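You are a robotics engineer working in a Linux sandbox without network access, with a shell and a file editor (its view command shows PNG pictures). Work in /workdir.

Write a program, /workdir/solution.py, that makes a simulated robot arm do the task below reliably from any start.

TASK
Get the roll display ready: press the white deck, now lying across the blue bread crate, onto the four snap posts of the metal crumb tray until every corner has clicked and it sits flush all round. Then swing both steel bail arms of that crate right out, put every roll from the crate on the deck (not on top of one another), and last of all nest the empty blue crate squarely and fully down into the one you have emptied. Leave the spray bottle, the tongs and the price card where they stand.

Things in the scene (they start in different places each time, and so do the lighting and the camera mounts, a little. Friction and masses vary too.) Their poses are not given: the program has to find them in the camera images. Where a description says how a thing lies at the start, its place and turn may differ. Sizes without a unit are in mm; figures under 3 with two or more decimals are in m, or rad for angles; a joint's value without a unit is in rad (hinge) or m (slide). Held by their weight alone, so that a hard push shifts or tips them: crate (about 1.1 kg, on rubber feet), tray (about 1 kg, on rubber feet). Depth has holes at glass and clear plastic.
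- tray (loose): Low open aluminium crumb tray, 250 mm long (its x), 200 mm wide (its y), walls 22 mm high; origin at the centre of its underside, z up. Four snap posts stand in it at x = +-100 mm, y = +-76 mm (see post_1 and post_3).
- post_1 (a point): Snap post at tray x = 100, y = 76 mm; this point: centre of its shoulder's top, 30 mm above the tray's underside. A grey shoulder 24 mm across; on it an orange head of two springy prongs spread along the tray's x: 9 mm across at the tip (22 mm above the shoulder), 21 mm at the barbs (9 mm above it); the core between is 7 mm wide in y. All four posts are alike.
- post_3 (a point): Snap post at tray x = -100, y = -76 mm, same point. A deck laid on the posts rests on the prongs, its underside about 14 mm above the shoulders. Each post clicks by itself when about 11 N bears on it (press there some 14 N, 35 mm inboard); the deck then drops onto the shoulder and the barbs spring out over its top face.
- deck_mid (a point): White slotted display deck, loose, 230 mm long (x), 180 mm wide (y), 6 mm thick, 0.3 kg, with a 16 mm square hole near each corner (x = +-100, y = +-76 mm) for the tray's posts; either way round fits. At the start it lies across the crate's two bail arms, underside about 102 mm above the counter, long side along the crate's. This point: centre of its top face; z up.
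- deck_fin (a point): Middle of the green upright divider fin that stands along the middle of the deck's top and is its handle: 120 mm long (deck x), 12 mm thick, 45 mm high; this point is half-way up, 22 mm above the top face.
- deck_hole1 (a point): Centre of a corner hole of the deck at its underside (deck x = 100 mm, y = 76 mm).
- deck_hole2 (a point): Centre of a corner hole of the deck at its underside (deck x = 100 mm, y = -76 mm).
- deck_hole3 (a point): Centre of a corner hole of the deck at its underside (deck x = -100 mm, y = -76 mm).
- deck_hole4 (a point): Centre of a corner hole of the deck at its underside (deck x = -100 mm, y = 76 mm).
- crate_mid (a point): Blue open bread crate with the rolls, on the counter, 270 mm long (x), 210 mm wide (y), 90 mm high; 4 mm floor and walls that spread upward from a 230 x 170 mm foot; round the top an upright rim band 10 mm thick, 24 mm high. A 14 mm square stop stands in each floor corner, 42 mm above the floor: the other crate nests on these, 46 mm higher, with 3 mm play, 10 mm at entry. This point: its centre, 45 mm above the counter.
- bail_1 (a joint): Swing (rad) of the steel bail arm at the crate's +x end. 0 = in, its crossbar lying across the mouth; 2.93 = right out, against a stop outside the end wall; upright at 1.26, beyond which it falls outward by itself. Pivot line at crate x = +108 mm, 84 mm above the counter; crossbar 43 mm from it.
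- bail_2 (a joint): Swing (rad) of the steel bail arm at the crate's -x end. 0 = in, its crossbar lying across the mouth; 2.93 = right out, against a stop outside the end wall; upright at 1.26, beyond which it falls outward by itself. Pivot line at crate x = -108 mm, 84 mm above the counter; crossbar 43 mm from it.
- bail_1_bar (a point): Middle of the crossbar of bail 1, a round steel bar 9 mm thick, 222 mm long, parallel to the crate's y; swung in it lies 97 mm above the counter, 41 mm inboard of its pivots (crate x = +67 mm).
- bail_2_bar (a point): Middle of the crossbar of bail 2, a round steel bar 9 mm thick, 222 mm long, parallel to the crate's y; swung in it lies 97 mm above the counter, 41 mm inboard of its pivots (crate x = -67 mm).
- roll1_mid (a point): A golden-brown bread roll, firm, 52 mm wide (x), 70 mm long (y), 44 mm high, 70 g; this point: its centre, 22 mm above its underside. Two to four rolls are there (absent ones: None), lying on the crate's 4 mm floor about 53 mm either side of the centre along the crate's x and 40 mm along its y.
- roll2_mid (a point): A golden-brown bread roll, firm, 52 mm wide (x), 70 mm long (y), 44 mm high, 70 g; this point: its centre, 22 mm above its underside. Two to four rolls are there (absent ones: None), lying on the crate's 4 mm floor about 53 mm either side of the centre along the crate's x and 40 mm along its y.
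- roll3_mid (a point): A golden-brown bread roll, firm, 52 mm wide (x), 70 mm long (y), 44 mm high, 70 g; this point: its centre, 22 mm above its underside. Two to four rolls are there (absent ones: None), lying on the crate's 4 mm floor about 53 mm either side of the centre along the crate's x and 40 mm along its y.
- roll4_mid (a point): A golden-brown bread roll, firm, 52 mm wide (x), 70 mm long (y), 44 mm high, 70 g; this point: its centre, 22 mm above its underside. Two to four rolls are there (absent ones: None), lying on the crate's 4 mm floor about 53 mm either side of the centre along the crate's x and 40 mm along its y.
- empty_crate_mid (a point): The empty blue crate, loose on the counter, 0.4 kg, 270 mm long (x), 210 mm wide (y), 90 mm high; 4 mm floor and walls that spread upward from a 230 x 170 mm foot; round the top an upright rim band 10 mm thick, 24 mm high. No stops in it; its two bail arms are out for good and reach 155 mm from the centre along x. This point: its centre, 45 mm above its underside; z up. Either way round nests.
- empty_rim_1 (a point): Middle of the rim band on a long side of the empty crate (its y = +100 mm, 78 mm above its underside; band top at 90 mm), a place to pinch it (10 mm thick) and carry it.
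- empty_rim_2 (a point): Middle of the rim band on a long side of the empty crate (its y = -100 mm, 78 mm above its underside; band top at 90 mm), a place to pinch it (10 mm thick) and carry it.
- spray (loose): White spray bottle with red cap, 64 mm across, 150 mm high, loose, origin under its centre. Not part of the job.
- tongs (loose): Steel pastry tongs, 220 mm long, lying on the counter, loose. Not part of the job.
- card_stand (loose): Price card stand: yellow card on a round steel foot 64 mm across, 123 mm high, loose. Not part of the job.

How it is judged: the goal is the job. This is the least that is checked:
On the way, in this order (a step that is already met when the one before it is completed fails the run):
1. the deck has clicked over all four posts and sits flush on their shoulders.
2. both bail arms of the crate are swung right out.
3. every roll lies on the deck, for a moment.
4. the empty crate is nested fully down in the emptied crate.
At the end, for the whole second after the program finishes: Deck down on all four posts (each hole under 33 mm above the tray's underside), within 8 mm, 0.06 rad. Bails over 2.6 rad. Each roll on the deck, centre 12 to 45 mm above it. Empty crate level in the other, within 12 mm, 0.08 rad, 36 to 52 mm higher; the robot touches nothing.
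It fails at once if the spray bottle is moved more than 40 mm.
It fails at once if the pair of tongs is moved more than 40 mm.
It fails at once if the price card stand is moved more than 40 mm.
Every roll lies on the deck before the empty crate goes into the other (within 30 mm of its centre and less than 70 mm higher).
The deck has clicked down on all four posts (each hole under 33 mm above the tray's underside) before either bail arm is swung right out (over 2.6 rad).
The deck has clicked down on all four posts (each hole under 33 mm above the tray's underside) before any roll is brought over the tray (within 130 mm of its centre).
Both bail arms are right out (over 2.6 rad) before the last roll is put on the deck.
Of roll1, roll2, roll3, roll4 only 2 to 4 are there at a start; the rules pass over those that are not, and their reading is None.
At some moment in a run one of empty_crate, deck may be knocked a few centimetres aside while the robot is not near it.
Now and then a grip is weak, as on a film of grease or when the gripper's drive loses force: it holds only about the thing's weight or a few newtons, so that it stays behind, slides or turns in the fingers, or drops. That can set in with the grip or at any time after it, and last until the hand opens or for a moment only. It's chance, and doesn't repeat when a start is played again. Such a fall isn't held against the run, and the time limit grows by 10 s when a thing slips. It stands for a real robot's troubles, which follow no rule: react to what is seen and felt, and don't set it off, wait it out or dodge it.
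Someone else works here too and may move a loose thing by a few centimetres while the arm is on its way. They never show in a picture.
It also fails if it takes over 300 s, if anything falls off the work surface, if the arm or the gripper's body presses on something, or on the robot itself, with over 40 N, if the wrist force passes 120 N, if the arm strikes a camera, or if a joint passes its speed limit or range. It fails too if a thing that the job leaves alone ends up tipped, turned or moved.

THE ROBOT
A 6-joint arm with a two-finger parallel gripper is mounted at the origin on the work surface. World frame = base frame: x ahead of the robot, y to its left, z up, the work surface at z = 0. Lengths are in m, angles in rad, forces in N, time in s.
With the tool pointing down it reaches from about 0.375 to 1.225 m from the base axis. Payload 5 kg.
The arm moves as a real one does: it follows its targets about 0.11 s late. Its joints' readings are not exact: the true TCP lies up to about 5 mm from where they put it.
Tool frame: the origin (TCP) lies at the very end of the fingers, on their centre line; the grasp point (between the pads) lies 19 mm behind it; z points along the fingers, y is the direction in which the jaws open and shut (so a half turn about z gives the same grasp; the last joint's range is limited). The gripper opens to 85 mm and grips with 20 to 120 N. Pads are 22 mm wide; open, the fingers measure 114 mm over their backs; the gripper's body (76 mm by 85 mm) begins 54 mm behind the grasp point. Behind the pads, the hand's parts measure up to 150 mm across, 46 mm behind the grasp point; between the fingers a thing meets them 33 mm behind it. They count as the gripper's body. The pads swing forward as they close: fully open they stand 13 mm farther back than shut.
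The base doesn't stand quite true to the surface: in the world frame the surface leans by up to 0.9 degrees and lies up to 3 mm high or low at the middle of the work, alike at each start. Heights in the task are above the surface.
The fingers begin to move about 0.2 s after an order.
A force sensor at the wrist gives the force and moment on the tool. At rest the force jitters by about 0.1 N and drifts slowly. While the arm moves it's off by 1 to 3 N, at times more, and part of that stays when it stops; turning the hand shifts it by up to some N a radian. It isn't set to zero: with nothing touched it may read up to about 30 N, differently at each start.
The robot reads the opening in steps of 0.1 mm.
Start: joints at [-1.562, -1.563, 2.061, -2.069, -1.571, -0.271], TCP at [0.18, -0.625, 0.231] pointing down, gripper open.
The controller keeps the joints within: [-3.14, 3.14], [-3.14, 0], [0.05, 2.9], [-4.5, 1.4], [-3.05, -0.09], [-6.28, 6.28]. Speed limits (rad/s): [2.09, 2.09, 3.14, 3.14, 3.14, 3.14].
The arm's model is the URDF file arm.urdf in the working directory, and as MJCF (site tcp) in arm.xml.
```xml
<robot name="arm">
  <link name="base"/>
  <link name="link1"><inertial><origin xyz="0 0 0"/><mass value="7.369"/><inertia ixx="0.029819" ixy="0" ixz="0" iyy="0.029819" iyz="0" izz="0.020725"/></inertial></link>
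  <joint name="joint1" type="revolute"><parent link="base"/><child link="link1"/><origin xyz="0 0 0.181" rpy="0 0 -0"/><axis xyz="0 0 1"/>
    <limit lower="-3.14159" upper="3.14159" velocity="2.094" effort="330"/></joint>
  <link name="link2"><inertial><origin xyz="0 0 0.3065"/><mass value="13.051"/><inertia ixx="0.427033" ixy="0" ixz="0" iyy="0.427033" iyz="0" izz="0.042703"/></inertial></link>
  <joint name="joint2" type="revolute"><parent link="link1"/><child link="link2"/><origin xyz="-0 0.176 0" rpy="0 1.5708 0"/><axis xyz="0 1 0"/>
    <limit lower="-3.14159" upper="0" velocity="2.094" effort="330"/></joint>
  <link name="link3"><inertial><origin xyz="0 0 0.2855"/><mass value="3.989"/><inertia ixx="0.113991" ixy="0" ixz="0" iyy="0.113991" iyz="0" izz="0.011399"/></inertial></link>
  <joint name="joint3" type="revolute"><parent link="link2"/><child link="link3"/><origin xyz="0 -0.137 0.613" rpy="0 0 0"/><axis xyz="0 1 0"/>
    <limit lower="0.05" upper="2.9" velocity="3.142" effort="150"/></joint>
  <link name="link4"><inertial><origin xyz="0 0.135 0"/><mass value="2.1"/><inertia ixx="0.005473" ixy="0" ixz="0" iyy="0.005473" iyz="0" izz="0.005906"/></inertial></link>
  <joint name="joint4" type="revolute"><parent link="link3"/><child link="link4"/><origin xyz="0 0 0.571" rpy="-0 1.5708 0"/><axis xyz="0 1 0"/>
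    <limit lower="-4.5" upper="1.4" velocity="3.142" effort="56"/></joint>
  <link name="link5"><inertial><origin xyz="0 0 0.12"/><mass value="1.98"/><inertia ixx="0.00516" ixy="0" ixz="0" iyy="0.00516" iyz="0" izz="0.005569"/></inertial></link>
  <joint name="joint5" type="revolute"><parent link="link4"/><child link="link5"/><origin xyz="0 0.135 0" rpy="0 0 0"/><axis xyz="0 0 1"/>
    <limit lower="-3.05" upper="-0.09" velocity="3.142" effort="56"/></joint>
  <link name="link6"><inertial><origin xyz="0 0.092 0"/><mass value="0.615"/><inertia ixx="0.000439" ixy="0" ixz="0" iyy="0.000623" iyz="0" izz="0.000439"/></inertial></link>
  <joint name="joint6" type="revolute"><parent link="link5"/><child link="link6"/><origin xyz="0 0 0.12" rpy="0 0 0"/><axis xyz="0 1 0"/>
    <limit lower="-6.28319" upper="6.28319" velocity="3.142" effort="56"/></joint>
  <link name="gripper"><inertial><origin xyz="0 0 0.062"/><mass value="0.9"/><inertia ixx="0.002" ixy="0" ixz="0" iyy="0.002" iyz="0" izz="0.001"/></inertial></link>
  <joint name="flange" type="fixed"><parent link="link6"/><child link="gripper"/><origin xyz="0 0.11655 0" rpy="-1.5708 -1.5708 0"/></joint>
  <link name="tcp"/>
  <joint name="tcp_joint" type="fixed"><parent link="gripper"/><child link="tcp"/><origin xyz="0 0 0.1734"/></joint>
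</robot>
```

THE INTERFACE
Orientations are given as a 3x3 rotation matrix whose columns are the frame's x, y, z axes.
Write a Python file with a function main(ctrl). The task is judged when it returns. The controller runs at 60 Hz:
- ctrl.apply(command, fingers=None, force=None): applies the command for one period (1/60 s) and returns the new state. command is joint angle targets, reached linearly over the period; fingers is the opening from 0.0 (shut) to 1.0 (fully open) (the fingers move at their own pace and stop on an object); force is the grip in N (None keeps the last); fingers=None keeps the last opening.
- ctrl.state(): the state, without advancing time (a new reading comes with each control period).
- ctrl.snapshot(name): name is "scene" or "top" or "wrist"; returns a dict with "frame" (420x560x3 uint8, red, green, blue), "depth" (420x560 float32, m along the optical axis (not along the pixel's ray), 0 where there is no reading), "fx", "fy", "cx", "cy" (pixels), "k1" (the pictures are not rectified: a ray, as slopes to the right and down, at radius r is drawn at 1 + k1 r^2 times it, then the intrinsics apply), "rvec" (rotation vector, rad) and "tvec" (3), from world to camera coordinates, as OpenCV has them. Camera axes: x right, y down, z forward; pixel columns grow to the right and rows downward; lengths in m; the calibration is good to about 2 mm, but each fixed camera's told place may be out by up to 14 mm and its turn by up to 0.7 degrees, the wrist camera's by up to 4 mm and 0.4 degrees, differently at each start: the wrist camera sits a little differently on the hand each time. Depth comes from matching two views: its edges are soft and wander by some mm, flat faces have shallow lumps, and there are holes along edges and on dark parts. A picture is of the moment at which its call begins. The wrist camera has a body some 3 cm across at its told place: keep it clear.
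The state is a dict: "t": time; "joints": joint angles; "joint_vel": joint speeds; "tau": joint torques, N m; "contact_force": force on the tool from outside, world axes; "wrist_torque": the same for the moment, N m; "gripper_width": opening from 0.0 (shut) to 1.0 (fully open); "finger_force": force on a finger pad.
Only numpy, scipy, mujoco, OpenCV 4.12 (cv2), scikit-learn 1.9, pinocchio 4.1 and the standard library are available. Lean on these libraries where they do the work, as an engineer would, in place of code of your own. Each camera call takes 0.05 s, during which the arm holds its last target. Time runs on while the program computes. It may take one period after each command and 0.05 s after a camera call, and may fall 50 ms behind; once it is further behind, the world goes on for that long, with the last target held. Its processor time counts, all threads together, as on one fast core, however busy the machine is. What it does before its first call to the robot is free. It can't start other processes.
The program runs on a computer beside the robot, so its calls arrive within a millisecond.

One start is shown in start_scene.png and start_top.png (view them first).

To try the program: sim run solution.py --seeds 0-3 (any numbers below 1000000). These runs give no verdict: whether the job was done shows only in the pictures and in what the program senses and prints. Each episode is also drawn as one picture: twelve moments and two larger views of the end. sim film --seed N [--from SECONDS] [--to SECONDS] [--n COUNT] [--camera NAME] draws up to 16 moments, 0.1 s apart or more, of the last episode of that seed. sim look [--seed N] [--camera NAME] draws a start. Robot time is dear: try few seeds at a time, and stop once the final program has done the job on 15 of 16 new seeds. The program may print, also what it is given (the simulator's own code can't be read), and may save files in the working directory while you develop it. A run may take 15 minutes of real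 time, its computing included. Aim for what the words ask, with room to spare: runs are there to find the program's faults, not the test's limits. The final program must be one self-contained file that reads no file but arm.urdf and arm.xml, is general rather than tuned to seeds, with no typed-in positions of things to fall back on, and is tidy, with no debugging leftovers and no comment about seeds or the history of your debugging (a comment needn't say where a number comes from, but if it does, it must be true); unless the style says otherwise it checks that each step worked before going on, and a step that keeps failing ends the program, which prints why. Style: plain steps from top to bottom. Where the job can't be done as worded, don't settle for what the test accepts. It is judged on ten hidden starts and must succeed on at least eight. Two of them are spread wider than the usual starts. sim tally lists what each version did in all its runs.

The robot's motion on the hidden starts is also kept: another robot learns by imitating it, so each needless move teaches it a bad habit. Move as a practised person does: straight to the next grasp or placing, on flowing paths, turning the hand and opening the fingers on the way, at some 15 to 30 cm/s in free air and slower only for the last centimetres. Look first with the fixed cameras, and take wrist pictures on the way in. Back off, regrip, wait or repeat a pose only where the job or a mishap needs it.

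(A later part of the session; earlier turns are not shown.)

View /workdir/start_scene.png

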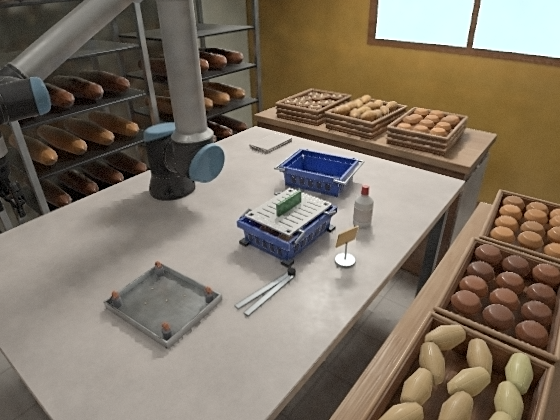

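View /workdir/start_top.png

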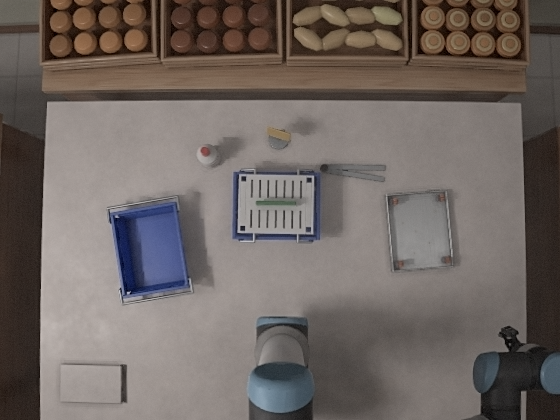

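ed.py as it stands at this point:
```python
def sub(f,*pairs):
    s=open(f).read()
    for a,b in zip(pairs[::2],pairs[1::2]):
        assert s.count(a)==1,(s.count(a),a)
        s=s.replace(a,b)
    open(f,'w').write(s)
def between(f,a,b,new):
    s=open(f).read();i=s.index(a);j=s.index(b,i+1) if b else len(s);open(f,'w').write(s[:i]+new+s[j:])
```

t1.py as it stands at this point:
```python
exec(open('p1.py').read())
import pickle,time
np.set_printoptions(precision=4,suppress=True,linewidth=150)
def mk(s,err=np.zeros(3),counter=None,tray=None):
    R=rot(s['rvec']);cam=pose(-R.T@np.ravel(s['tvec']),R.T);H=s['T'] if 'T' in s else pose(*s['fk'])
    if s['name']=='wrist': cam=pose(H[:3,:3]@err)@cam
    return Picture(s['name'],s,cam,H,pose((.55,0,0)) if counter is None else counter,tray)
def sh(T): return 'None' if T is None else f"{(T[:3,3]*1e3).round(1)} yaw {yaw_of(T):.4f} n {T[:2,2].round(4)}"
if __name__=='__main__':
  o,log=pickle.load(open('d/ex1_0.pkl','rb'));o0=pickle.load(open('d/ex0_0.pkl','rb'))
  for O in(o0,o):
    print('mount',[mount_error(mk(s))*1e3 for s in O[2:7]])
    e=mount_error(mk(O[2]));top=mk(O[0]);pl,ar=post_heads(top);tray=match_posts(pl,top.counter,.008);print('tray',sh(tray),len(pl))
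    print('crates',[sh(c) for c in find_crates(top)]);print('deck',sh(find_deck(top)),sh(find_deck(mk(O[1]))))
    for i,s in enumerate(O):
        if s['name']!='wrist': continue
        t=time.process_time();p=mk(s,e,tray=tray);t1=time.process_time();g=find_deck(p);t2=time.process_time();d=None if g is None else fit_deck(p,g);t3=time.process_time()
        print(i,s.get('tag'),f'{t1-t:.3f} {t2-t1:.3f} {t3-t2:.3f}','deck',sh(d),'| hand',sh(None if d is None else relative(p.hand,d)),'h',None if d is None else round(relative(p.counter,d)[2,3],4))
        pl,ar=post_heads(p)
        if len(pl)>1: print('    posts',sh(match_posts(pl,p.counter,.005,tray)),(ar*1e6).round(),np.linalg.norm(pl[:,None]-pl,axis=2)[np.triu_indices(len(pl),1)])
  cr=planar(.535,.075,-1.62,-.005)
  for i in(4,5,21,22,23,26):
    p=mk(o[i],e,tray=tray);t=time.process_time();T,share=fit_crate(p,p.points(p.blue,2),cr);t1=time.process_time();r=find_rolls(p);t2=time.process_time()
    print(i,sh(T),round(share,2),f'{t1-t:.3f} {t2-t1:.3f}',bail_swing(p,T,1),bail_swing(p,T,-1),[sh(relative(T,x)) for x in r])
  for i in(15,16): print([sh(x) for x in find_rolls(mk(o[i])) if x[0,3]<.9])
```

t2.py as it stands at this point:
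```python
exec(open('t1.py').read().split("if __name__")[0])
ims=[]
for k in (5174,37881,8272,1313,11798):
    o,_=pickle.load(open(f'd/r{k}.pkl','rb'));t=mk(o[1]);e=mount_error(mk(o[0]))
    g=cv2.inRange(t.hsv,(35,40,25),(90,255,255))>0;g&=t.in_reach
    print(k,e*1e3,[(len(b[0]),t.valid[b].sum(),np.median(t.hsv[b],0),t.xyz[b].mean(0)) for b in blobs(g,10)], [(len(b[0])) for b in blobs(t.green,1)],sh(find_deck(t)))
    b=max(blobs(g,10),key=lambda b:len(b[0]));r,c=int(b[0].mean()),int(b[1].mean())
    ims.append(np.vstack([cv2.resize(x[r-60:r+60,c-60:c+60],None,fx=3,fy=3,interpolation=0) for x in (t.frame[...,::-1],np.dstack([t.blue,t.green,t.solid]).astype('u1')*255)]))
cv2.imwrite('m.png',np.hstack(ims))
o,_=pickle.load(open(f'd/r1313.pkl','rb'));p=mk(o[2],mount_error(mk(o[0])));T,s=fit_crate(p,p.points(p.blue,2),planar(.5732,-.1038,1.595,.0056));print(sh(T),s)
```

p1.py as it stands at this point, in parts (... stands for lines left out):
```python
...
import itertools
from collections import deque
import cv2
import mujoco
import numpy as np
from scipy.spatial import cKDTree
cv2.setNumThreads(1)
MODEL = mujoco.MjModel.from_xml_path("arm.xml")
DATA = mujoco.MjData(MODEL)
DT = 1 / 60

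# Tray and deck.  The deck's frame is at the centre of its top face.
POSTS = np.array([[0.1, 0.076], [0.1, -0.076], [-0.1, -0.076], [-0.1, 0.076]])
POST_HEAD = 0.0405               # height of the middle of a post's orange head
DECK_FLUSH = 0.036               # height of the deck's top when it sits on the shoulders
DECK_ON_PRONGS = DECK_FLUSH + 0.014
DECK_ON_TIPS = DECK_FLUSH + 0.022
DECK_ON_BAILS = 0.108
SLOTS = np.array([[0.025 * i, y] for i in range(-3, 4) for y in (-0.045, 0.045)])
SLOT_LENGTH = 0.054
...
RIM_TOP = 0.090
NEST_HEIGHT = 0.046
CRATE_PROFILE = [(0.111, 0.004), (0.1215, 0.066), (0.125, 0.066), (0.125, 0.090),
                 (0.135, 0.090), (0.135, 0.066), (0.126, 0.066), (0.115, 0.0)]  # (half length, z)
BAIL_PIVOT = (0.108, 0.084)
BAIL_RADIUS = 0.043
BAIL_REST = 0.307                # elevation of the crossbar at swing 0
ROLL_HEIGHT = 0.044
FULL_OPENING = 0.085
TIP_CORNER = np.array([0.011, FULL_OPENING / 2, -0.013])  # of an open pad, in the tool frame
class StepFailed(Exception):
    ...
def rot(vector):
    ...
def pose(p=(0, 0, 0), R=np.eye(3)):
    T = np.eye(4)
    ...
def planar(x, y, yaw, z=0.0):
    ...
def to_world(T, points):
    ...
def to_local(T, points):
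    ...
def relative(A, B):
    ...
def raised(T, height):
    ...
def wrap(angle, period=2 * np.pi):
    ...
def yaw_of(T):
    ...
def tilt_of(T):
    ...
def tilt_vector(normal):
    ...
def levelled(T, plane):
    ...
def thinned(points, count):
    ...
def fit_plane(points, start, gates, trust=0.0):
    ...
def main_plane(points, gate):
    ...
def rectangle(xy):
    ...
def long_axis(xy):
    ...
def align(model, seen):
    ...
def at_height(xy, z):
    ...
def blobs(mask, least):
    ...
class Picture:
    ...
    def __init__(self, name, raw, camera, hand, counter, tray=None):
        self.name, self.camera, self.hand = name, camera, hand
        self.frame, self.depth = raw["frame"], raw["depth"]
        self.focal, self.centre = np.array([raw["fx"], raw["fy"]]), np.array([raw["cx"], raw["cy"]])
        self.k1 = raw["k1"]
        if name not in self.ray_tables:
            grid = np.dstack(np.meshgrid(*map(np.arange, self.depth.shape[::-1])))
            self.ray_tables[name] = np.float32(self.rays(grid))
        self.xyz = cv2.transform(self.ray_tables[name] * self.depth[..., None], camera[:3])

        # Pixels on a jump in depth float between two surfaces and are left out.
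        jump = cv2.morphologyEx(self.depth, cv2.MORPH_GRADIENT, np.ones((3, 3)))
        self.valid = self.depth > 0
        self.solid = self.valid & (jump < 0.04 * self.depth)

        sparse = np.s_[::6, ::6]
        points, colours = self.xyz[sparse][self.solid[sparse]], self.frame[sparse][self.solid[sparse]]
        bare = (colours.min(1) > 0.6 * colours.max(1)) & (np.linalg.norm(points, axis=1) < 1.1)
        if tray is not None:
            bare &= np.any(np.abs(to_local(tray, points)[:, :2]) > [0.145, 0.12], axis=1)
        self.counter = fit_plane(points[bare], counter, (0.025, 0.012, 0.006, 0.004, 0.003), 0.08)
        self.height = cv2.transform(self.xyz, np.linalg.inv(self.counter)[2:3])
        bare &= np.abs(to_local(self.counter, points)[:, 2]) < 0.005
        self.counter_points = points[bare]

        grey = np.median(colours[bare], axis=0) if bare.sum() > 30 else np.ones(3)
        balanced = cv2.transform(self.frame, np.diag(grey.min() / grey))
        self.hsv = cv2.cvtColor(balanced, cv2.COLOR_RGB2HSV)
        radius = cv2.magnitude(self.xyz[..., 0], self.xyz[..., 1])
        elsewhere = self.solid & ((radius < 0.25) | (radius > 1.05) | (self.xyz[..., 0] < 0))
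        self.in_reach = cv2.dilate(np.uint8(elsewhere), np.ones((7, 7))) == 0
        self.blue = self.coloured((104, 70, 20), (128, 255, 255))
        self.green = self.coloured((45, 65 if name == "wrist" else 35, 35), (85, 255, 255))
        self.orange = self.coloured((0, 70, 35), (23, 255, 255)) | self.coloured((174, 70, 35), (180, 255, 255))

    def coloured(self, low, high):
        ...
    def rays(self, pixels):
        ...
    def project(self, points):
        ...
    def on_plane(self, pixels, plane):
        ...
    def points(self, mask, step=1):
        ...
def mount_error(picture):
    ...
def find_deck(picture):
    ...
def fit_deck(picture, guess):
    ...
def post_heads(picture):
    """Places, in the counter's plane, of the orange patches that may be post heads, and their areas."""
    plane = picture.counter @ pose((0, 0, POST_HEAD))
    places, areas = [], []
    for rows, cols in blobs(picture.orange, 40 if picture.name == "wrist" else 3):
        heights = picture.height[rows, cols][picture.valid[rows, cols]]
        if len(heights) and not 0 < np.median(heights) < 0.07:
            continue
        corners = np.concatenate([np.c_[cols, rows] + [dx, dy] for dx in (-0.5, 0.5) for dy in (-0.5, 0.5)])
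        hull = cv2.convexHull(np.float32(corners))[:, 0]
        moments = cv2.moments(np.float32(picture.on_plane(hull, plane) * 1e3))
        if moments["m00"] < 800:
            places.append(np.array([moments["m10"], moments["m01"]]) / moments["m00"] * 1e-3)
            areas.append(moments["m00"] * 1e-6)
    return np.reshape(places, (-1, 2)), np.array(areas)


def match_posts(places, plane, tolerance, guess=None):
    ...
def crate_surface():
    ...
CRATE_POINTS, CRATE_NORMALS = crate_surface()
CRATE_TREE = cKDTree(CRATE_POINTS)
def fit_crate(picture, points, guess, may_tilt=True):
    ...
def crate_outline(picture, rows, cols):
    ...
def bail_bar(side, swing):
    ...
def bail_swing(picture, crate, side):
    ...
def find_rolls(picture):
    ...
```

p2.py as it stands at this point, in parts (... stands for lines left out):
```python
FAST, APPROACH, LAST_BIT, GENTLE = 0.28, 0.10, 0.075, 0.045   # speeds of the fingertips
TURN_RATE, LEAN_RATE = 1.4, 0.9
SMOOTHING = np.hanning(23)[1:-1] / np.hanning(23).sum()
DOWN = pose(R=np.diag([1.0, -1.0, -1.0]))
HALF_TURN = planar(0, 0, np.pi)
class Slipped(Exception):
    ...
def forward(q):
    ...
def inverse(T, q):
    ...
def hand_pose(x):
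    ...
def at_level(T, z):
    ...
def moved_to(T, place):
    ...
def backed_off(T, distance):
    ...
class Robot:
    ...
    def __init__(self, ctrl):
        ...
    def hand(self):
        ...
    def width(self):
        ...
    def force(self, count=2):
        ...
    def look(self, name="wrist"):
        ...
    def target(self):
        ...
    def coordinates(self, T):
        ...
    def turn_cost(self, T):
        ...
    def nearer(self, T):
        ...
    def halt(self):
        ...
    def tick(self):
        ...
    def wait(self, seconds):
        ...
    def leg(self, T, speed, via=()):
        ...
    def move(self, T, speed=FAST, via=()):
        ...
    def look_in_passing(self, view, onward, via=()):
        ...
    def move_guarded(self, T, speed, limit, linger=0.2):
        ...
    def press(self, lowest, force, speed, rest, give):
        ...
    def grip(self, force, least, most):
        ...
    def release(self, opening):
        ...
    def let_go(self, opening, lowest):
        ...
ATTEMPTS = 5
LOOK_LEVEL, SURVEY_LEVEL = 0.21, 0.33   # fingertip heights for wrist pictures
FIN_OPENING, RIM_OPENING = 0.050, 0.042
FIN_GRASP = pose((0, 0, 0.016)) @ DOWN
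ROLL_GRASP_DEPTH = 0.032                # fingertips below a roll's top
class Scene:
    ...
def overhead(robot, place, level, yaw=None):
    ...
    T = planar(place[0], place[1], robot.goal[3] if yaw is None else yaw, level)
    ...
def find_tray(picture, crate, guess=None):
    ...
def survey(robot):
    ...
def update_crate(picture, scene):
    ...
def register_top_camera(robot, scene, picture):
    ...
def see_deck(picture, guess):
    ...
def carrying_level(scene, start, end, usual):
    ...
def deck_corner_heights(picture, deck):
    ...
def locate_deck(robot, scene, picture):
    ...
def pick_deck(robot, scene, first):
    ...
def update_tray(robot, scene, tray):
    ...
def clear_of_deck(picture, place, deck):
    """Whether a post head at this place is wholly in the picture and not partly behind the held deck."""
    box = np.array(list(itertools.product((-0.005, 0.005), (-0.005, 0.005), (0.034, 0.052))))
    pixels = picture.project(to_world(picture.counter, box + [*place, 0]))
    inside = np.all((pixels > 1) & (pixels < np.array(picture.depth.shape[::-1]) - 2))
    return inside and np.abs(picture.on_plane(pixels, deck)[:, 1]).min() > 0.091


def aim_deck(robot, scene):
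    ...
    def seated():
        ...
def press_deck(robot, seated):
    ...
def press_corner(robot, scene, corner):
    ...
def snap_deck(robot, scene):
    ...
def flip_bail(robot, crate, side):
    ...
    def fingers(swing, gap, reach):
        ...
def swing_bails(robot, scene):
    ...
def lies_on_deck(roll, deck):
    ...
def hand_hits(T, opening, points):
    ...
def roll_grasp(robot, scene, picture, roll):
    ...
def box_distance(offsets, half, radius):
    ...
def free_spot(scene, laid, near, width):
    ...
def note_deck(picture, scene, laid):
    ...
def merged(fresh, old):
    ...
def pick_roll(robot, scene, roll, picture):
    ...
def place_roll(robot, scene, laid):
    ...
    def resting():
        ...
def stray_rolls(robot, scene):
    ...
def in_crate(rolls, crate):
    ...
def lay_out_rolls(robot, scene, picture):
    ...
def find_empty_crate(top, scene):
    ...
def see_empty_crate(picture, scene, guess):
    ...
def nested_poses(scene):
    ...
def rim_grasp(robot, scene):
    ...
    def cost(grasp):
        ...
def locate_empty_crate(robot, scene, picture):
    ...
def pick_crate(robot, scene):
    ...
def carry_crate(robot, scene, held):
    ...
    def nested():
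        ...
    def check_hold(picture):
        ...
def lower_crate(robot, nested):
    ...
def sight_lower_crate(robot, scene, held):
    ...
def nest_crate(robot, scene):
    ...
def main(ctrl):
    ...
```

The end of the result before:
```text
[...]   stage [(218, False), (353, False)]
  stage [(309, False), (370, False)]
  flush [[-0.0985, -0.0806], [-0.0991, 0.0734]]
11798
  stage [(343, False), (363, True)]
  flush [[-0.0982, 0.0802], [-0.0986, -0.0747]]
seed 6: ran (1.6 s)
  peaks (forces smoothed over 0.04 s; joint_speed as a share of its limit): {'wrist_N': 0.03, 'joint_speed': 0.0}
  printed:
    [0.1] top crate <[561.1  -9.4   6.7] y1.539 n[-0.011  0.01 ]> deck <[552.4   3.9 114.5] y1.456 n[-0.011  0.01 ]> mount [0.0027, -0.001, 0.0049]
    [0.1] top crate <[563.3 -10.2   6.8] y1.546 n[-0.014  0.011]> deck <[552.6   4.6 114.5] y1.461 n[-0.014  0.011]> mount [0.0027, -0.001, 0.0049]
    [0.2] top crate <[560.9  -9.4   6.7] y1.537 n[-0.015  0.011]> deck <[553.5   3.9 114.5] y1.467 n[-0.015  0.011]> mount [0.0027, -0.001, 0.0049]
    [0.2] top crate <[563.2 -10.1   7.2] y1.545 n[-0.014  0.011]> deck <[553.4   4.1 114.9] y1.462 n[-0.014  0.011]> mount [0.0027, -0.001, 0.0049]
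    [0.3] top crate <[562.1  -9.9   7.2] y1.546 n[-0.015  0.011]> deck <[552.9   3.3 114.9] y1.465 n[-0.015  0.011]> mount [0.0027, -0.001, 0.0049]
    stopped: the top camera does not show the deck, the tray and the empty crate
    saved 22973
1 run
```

```bash
cd /workdir; cat > t5.py <<'E'
exec(open('t1.py').read().split("if __name__")[0]);exec(open('p2.py').read())
import sys
ims=[]
for k in (22973,5174,8272):
    o,_=pickle.load(open(f'd/r{k}.pkl','rb'));t=mk(o[1]);d=find_deck(t);sc=Scene();sc.crate=levelled(d,t.counter)
    print(sh(find_tray(t,sc.crate)),sh(find_empty_crate(t,sc)),post_heads(t))
    for rows,cols in blobs(cv2.morphologyEx(np.uint8(t.blue&t.valid),cv2.MORPH_CLOSE,np.ones((5,5))),1500): print(len(rows),rectangle(t.on_plane(np.c_[cols,rows],t.counter@pose((0,0,.09)))))
    ims.append(np.hstack([cv2.resize(x[130:330,90:480],None,fx=2.3,fy=2.3,interpolation=0) for x in (t.frame[...,::-1],np.dstack([t.blue,t.green,t.orange]).astype('u1')*255)]))
cv2.imwrite('m.png',np.vstack(ims))
E
python t5.py
```

View /workdir/m.png

```text
None [ 433.5 -387.7    9. ] yaw 3.0886 n [-0.0111  0.0099] (array([[ 0.6312, -0.1929],
       [ 0.5831, -0.0062],
       [ 0.5542,  0.0577],
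       [ 0.5354, -0.0116],
       [ 0.4143,  0.7671],
       [ 0.4171, -0.1191],
       [ 0.3836,  0.6576],
       [ 0.3841,  0.4288],
       [ 0.4078, -0.7203],
       [-0.1592, -0.7933],
       [-0.2065, -0.7951],
       [-0.3171,  0.7691],
       [-0.5632, -0.7982]]), array([0.0001, 0.0001, 0.0001, 0.0001, 0.    , 0.    , 0.    , 0.    , 0.0001, 0.0003, 0.0003, 0.    , 0.0004]))
5645 (array([-0.1165, -0.3877]), 0.2674155831336975, 0.21124199032783508, np.float64(3.0885202472803126))
[ 520.6 -390.3   -2.5] yaw 0.0329 n [-0.0095 -0.0005] [427.9 401.6  -2.9] yaw 2.6697 n [-0.0095 -0.0005] (array([[ 0.5469,  0.7496],
       [ 0.4222,  0.7199],
       [ 0.4046, -0.5753],
       [ 0.3984, -0.7104],
       [ 0.0739, -0.4636],
       [ 0.0668, -0.3113],
       [ 0.0503, -0.7815],
       [-0.0991, -0.7792],
       [-0.1266, -0.4686],
       [-0.1238,  0.7898],
       [-0.1653, -0.7804]]), array([0.0001, 0.0002, 0.    , 0.0001, 0.0001, 0.0001, 0.0001, 0.0001, 0.0001, 0.    , 0.0002]))
5815 (array([-0.1221,  0.4016]), 0.26994049549102783, 0.21564137935638428, np.float64(2.6697157287331685))
[ 525.9 -348.5    8.3] yaw -0.1382 n [-0.0158 -0.0006] [433.4 287.8   7.2] yaw 0.5198 n [-0.0158 -0.0006] (array([[ 0.7461, -0.8212],
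       [ 0.7202, -0.8218],
       [ 0.6027, -0.818 ],
       [ 0.4352,  0.7852],
       [ 0.4616, -0.7957],
       [ 0.432 , -0.7645],
       [ 0.3133,  0.9299],
       [ 0.084 , -0.2883],
       [ 0.065 , -0.4362],
       [-0.1118, -0.2503],
       [-0.1117, -0.26  ],
       [-0.1339, -0.4096]]), array([0.0001, 0.    , 0.0002, 0.0001, 0.0001, 0.0002, 0.0001, 0.0001, 0.    , 0.    , 0.0001, 0.0001]))
5782 (array([-0.1167,  0.2878]), 0.2724650204181671, 0.21431122720241547, np.float64(0.5197435170252729))
```

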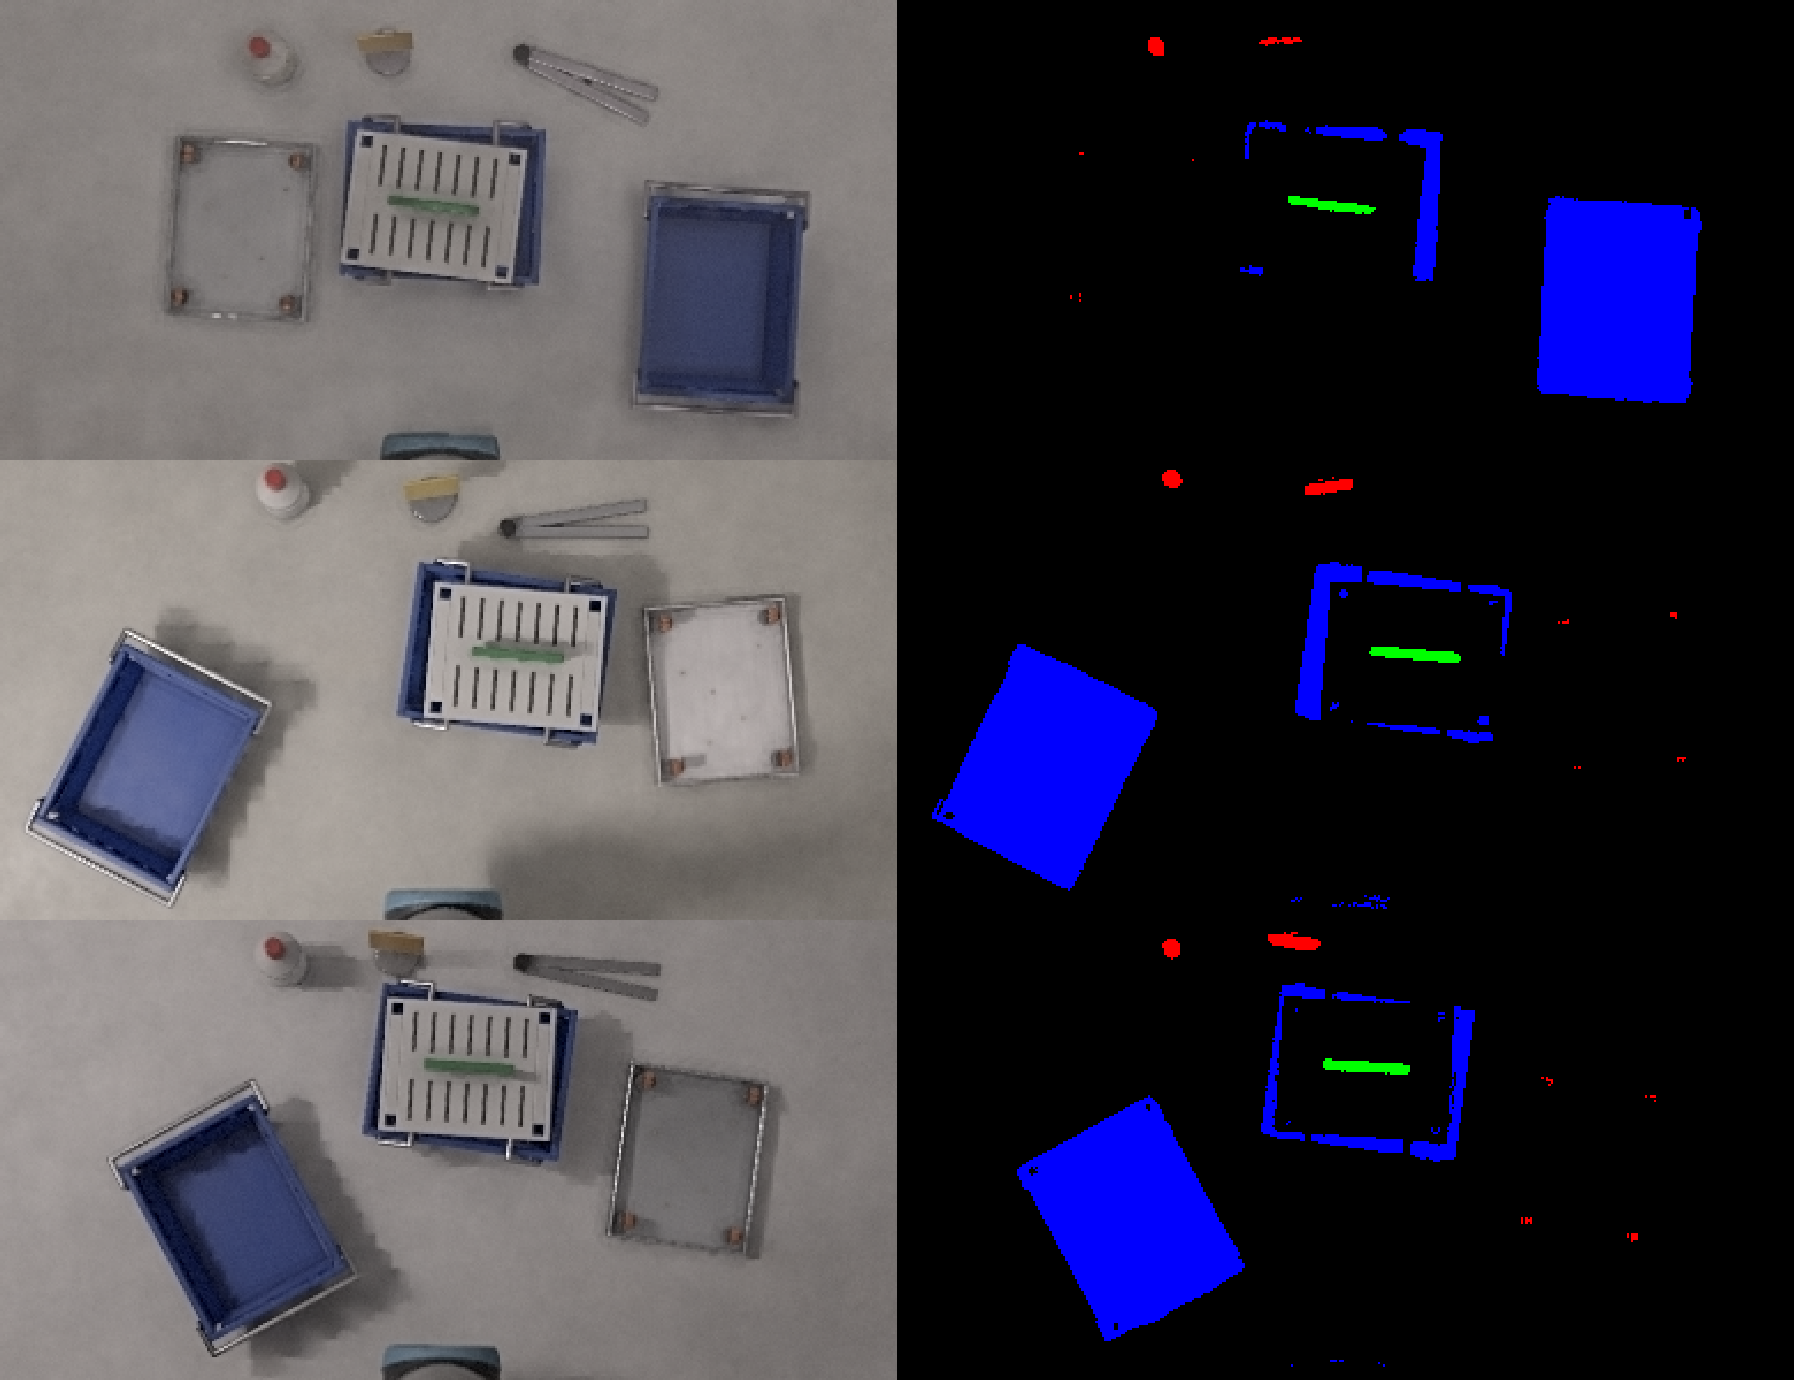

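```bash
cd /workdir; mkdir -p L; for s in $(seq 100 147); do for c in top wrist; do f=$(sim look --seed $s --camera $c | sed 's/picture: //'); mv $f L/${c}_$s.png; done; done
python - <<'E'
from ed import *
between('p1.py','        self.blue = self.coloured','    def rays','''        vivid = 65 if name == "wrist" else 35   # small things look paler from the fixed cameras
        self.blue = self.coloured((104, 128), vivid)
        self.green = self.coloured((45, 85), vivid)
        self.orange = self.coloured((0, 23), vivid) | self.coloured((174, 180), vivid)

    def coloured(self, hues, saturation):
        return (cv2.inRange(self.hsv, (hues[0], saturation, 30), (hues[1], 255, 255)) > 0) & self.in_reach

''')
sub('p1.py','''        elsewhere = self.solid & ((radius < 0.25) | (radius > 1.05) | (self.xyz[..., 0] < 0))
''','''        elsewhere = self.valid & ((radius < 0.25) | (radius > 1.05) | (self.xyz[..., 0] < 0) | (self.height < -0.04))
''','''        if len(heights) and not 0 < np.median(heights) < 0.07:''','''        if not (len(heights) and 0 < np.median(heights) < 0.07):''',
'40 if picture.name == "wrist" else 3','40 if picture.name == "wrist" else 5','POST_HEAD = 0.0405','POST_HEAD = 0.0425',
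'''        if moments["m00"] < 800:''','''        if moments["m00"] < 900:''')
sub('p2.py','(pixels > 1) & (pixels < np.array(picture.depth.shape[::-1]) - 2)','(pixels > -3) & (pixels < np.array(picture.depth.shape[::-1]) + 2)')
E
cat > t6.py <<'E'
exec(open('t1.py').read().split("if __name__")[0]);exec(open('p2.py').read())
o,_=pickle.load(open('d/r5174.pkl','rb'));T=[]
for s in range(100,148):
    w=dict(o[0],frame=cv2.imread(f'L/wrist_{s}.png')[...,::-1].copy());e=mount_error(mk(w))
    t=dict(o[1],frame=cv2.imread(f'L/top_{s}.png')[...,::-1].copy());p0=mk(t)
    if s==100:
        cam=relative(p0.counter@pose((0,0,.002)),p0.camera);dz=(Picture.ray_tables['top']@cam[:3,:3].T)[...,2];flat=np.float32(-cam[2,3]/dz)
    p=mk(dict(t,depth=flat));p.height=p.height*0+.03
    g=max(blobs(p.green,25),key=lambda b:len(b[0]));xy=p.on_plane(np.c_[g[1],g[0]],p.counter@pose((0,0,.15)));sc=Scene();sc.crate=p.counter@planar(*xy.mean(0),long_axis(xy))
    rows,cols=np.nonzero(p.blue);near=np.all(abs(p.on_plane(np.c_[cols,rows],raised(sc.crate,.108)))<[.185,.145],1);cr=crate_outline(p,rows[near],cols[near])
    tr=find_tray(p,sc.crate);pl,ar=post_heads(p);n=None
    if tr is not None:
        d=np.linalg.norm(to_world(relative(p.counter,tr),at_height(POSTS,0))[:,None,:2]-pl,axis=2);n=((d.min(1)<.008).sum(),(ar[d.argmin(1)]*1e6).round())
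    if cr is not None: sc.crate=cr
    ec=find_empty_crate(p,sc)
    f=lambda T:'NONE' if T is None else f'({T[0,3]:.2f},{T[1,3]:.2f},{wrap(yaw_of(T),np.pi):.2f})'
    print(s,(e*1e3).round(1),len(g[0]),'crate',f(cr),'tray',f(tr),n,len(pl),'empty',f(ec),None if tr is None else round(np.linalg.norm(tr[:2,3]-sc.crate[:2,3]),3))
    T.append(cv2.resize(t['frame'][95:345,60:500,::-1],None,fx=.7,fy=.7))
cv2.imwrite('m.png',np.vstack([np.hstack(T[i:i+6]) for i in range(0,48,6)]))
E
python t6.py
```

View /workdir/m.png

```text
100 [5.1 0.6 2.7] 165 crate NONE tray (0.48,0.33,0.13) (np.int64(4), array([211., 183.,  95., 222.])) 6 empty (0.49,-0.37,-0.78) 0.364
101 [ 4.2 -0.1  3.4] 190 crate (0.56,0.07,-1.57) tray (0.52,-0.45,-0.07) (np.int64(4), array([409., 444., 399., 351.])) 4 empty (0.44,0.40,-0.18) 0.52
102 [ 1.4  0.8 -1.3] 179 crate (0.52,0.08,1.51) tray (0.50,-0.35,0.04) (np.int64(4), array([245., 223., 271., 236.])) 11 empty (0.54,0.43,0.55) 0.432
103 [0. 0. 0.] 177 crate (0.53,-0.02,-1.46) tray (0.46,0.39,0.05) (np.int64(4), array([440., 408., 276., 423.])) 9 empty (0.44,-0.41,0.86) 0.423
104 [4.7 1.3 3.5] 174 crate (0.56,-0.01,1.44) tray (0.50,0.32,-0.03) (np.int64(4), array([397., 483., 430., 537.])) 4 empty (0.51,-0.34,1.57) 0.339
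105 [ 1.9 -3.2  2.9] 215 crate NONE tray (0.45,-0.30,-0.02) (np.int64(4), array([340., 524., 552., 444.])) 6 empty (0.50,0.42,0.31) 0.403
106 [ 2.2 -0.4  4.2] 154 crate (0.60,-0.03,-1.57) tray (0.44,0.32,-0.08) (np.int64(4), array([274., 339., 291., 323.])) 34 empty (0.47,-0.37,-0.29) 0.38
107 [ 2.8 -0.7  0.7] 173 crate (0.61,0.02,-1.51) tray (0.49,-0.24,0.14) (np.int64(4), array([334., 502., 455., 489.])) 6 empty (0.46,0.40,-1.46) 0.287
108 [5.4 0.6 0.3] 194 crate (0.56,-0.10,1.49) tray (0.46,-0.39,0.08) (np.int64(4), array([281., 499., 334., 338.])) 14 empty (0.44,0.29,-1.52) 0.311
109 [ 1.6 -3.4  2.5] 188 crate (0.54,0.08,1.48) tray (0.52,0.34,-0.03) (np.int64(4), array([286., 478., 491., 403.])) 7 empty (0.46,-0.35,-0.82) 0.256
110 [4.8 0.2 4.2] 168 crate (0.58,0.03,1.56) tray (0.47,0.34,0.05) (np.int64(4), array([515., 452., 465., 537.])) 6 empty (0.58,-0.36,-0.22) 0.334
111 [ 3.9 -0.5  2.8] 162 crate (0.52,0.03,-1.51) tray (0.43,0.40,0.15) (np.int64(4), array([465., 412., 331., 432.])) 8 empty (0.39,-0.32,0.20) 0.377
112 [ 1.8 -2.   3. ] 221 crate (0.57,0.02,1.41) tray (0.48,0.39,-0.09) (np.int64(4), array([538., 530., 376., 490.])) 23 empty (0.58,-0.34,-0.85) 0.382
113 [-0.8 -0.1  2.2] 141 crate (0.57,-0.03,-1.57) tray (0.51,-0.36,-0.11) (np.int64(4), array([375., 344., 291., 317.])) 5 empty (0.49,0.32,-0.53) 0.336
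114 [4.  0.2 0.2] 206 crate NONE tray (0.45,0.36,-0.02) (np.int64(4), array([633., 421., 340., 604.])) 9 empty (0.48,-0.38,1.13) 0.382
115 [ 1.2  0.4 -1.9] 202 crate (0.60,0.00,-1.47) tray (0.59,-0.32,-0.02) (np.int64(4), array([578., 722., 455., 434.])) 5 empty (0.40,0.38,-0.17) 0.321
116 [-0.6  2.3  1.2] 150 crate NONE tray (0.54,-0.43,0.03) (np.int64(4), array([248., 406., 238., 198.])) 4 empty (0.47,0.23,0.22) 0.408
117 [ 1.1  0.  -1.3] 214 crate (0.59,-0.12,1.52) tray (0.49,-0.40,-0.03) (np.int64(4), array([426., 313., 282., 570.])) 6 empty (0.52,0.30,-1.02) 0.302
118 [2.  1.5 0.7] 233 crate NONE tray (0.52,-0.39,0.14) (np.int64(4), array([416., 471., 438., 399.])) 42 empty (0.43,0.33,1.53) 0.405
119 [0. 0. 0.] 200 crate (0.61,-0.04,1.46) tray (0.54,0.26,-0.15) (np.int64(4), array([556., 478., 370., 531.])) 9 empty (0.40,-0.40,-0.06) 0.311
120 [2.2 2.1 0.9] 164 crate NONE tray (0.49,0.28,-0.03) (np.int64(4), array([478., 469., 563., 380.])) 5 empty (0.45,-0.36,-0.48) 0.361
121 [ 0.2 -2.1  3.5] 184 crate (0.57,0.06,-1.54) tray (0.50,-0.38,-0.03) (np.int64(4), array([415., 383., 333., 459.])) 5 empty (0.39,0.47,-0.64) 0.446
122 [ 3.5 -0.6  0.7] 160 crate (0.62,-0.06,1.51) tray (0.44,0.37,-0.12) (np.int64(4), array([315., 371., 288., 238.])) 10 empty (0.53,-0.39,1.40) 0.47
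123 [3.3 0.7 3.9] 169 crate (0.63,-0.08,1.46) tray (0.51,-0.36,-0.07) (np.int64(4), array([333., 594., 414., 327.])) 6 empty (0.50,0.42,0.41) 0.306
124 [ 5.3 -0.   1. ] 187 crate (0.64,0.01,-1.51) tray (0.52,0.28,0.02) (np.int64(4), array([524., 509., 439., 510.])) 7 empty (0.49,-0.41,-0.70) 0.29
125 [ 2.3 -1.2  2.7] 149 crate NONE tray (0.57,-0.31,0.12) (np.int64(4), array([349., 391., 312., 272.])) 5 empty (0.49,0.41,0.40) 0.409
126 [3.4 1.5 1.4] 156 crate (0.56,-0.05,-1.42) tray (0.44,0.41,0.13) (np.int64(4), array([574., 413., 356., 473.])) 11 empty (0.49,-0.37,-0.10) 0.476
127 [3.8 1.4 0.6] 164 crate NONE tray (0.47,0.32,0.08) (np.int64(4), array([524., 416., 379., 444.])) 9 empty (0.49,-0.41,-0.89) 0.378
128 [-0.3 -2.   2.1] 176 crate (0.52,0.11,1.53) tray (0.45,0.39,0.10) (np.int64(4), array([480., 417., 321., 432.])) 4 empty (0.51,-0.38,0.32) 0.286
129 [4.1 1.9 1.1] 204 crate (0.52,-0.01,-1.45) tray (0.44,-0.32,-0.03) (np.int64(4), array([365., 489., 345., 325.])) 6 empty (0.49,0.34,0.13) 0.318
130 [ 4.6 -3.2  1.9] 164 crate (0.63,0.07,1.51) tray (0.49,0.36,-0.03) (np.int64(4), array([434., 280., 311., 427.])) 5 empty (0.47,-0.38,1.02) 0.322
131 [1.2 1.7 0.9] 177 crate (0.57,0.02,1.43) tray (0.52,0.28,0.00) (np.int64(4), array([355., 438., 375., 505.])) 10 empty (0.40,-0.32,-1.47) 0.264
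132 [ 2.3 -1.2  3.6] 210 crate (0.56,-0.03,-1.45) tray (0.53,0.27,0.14) (np.int64(4), array([320., 398., 390., 372.])) 5 empty (0.47,-0.39,-1.25) 0.302
133 [-0.1  0.3  3.5] 133 crate (0.53,0.01,-1.55) tray (0.52,-0.45,0.11) (np.int64(4), array([434., 570., 468., 458.])) 5 empty (0.40,0.34,-0.13) 0.469
134 [0. 0. 0.] 122 crate (0.63,-0.03,-1.49) tray (0.43,0.40,0.05) (np.int64(4), array([372., 325., 235., 422.])) 6 empty (0.40,-0.39,1.17) 0.468
135 [ 3.6  1.5 -1.3] 152 crate (0.56,-0.03,-1.43) tray (0.42,0.38,-0.00) (np.int64(4), array([278., 243., 265., 335.])) 4 empty (0.51,-0.34,-0.09) 0.436
136 [1.5 3.5 0.5] 129 crate (0.56,0.07,1.53) tray (0.53,-0.34,-0.09) (np.int64(4), array([236., 406., 408., 302.])) 5 empty (0.44,0.45,-0.89) 0.41
137 [-1.1 -1.2  1.2] 213 crate (0.53,0.01,-1.54) tray (0.53,0.26,-0.04) (np.int64(4), array([267., 320., 315., 343.])) 5 empty (0.48,-0.37,0.16) 0.255
138 [0.9 4.9 2.6] 125 crate (0.58,-0.09,-1.43) tray (0.54,-0.35,-0.10) (np.int64(4), array([221., 256., 302., 247.])) 9 empty (0.46,0.36,0.95) 0.261
139 [4.6 1.3 3.6] 173 crate (0.56,-0.04,1.39) tray (0.49,-0.35,-0.13) (np.int64(4), array([528., 628., 606., 382.])) 5 empty (0.49,0.37,-0.26) 0.315
140 [2.4 1.2 3.3] 177 crate (0.54,0.13,1.48) tray (0.44,0.39,-0.09) (np.int64(4), array([438., 325., 336., 372.])) 7 empty (0.45,-0.29,0.73) 0.277
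141 [ 4.9 -0.6  5. ] 192 crate (0.56,-0.02,1.46) tray (0.43,-0.35,-0.08) (np.int64(4), array([391., 416., 335., 464.])) 5 empty (0.50,0.40,1.24) 0.352
142 [ 5.1 -1.   3.2] 152 crate NONE tray (0.56,0.25,-0.07) (np.int64(4), array([412., 428., 340., 455.])) 4 empty (0.57,-0.35,-0.35) 0.27
143 [ 3.8 -0.4 -0.2] 208 crate (0.62,0.07,-1.52) tray (0.49,-0.40,-0.11) (np.int64(4), array([278., 376., 338., 308.])) 13 empty (0.44,0.43,-0.21) 0.488
144 [ 1.9  1.2 -1.9] 148 crate (0.56,-0.13,1.45) tray (0.52,-0.41,0.10) (np.int64(4), array([262., 409., 465., 273.])) 7 empty (0.41,0.30,0.29) 0.279
145 [ 4.4 -0.3  5.3] 188 crate (0.52,-0.14,1.48) tray (0.50,-0.43,0.08) (np.int64(4), array([445., 345., 350., 520.])) 4 empty (0.48,0.34,0.82) 0.296
146 [ 4.7 -3.2  2.1] 151 crate (0.57,-0.06,1.51) tray (0.50,-0.39,0.05) (np.int64(4), array([539., 378., 410., 590.])) 9 empty (0.47,0.37,0.52) 0.335
147 [ 3.  -0.6 -1.1] 194 crate (0.52,0.06,-1.57) tray (0.45,0.32,0.05) (np.int64(4), array([338., 334., 309., 318.])) 4 empty (0.41,-0.38,-0.38) 0.269
```

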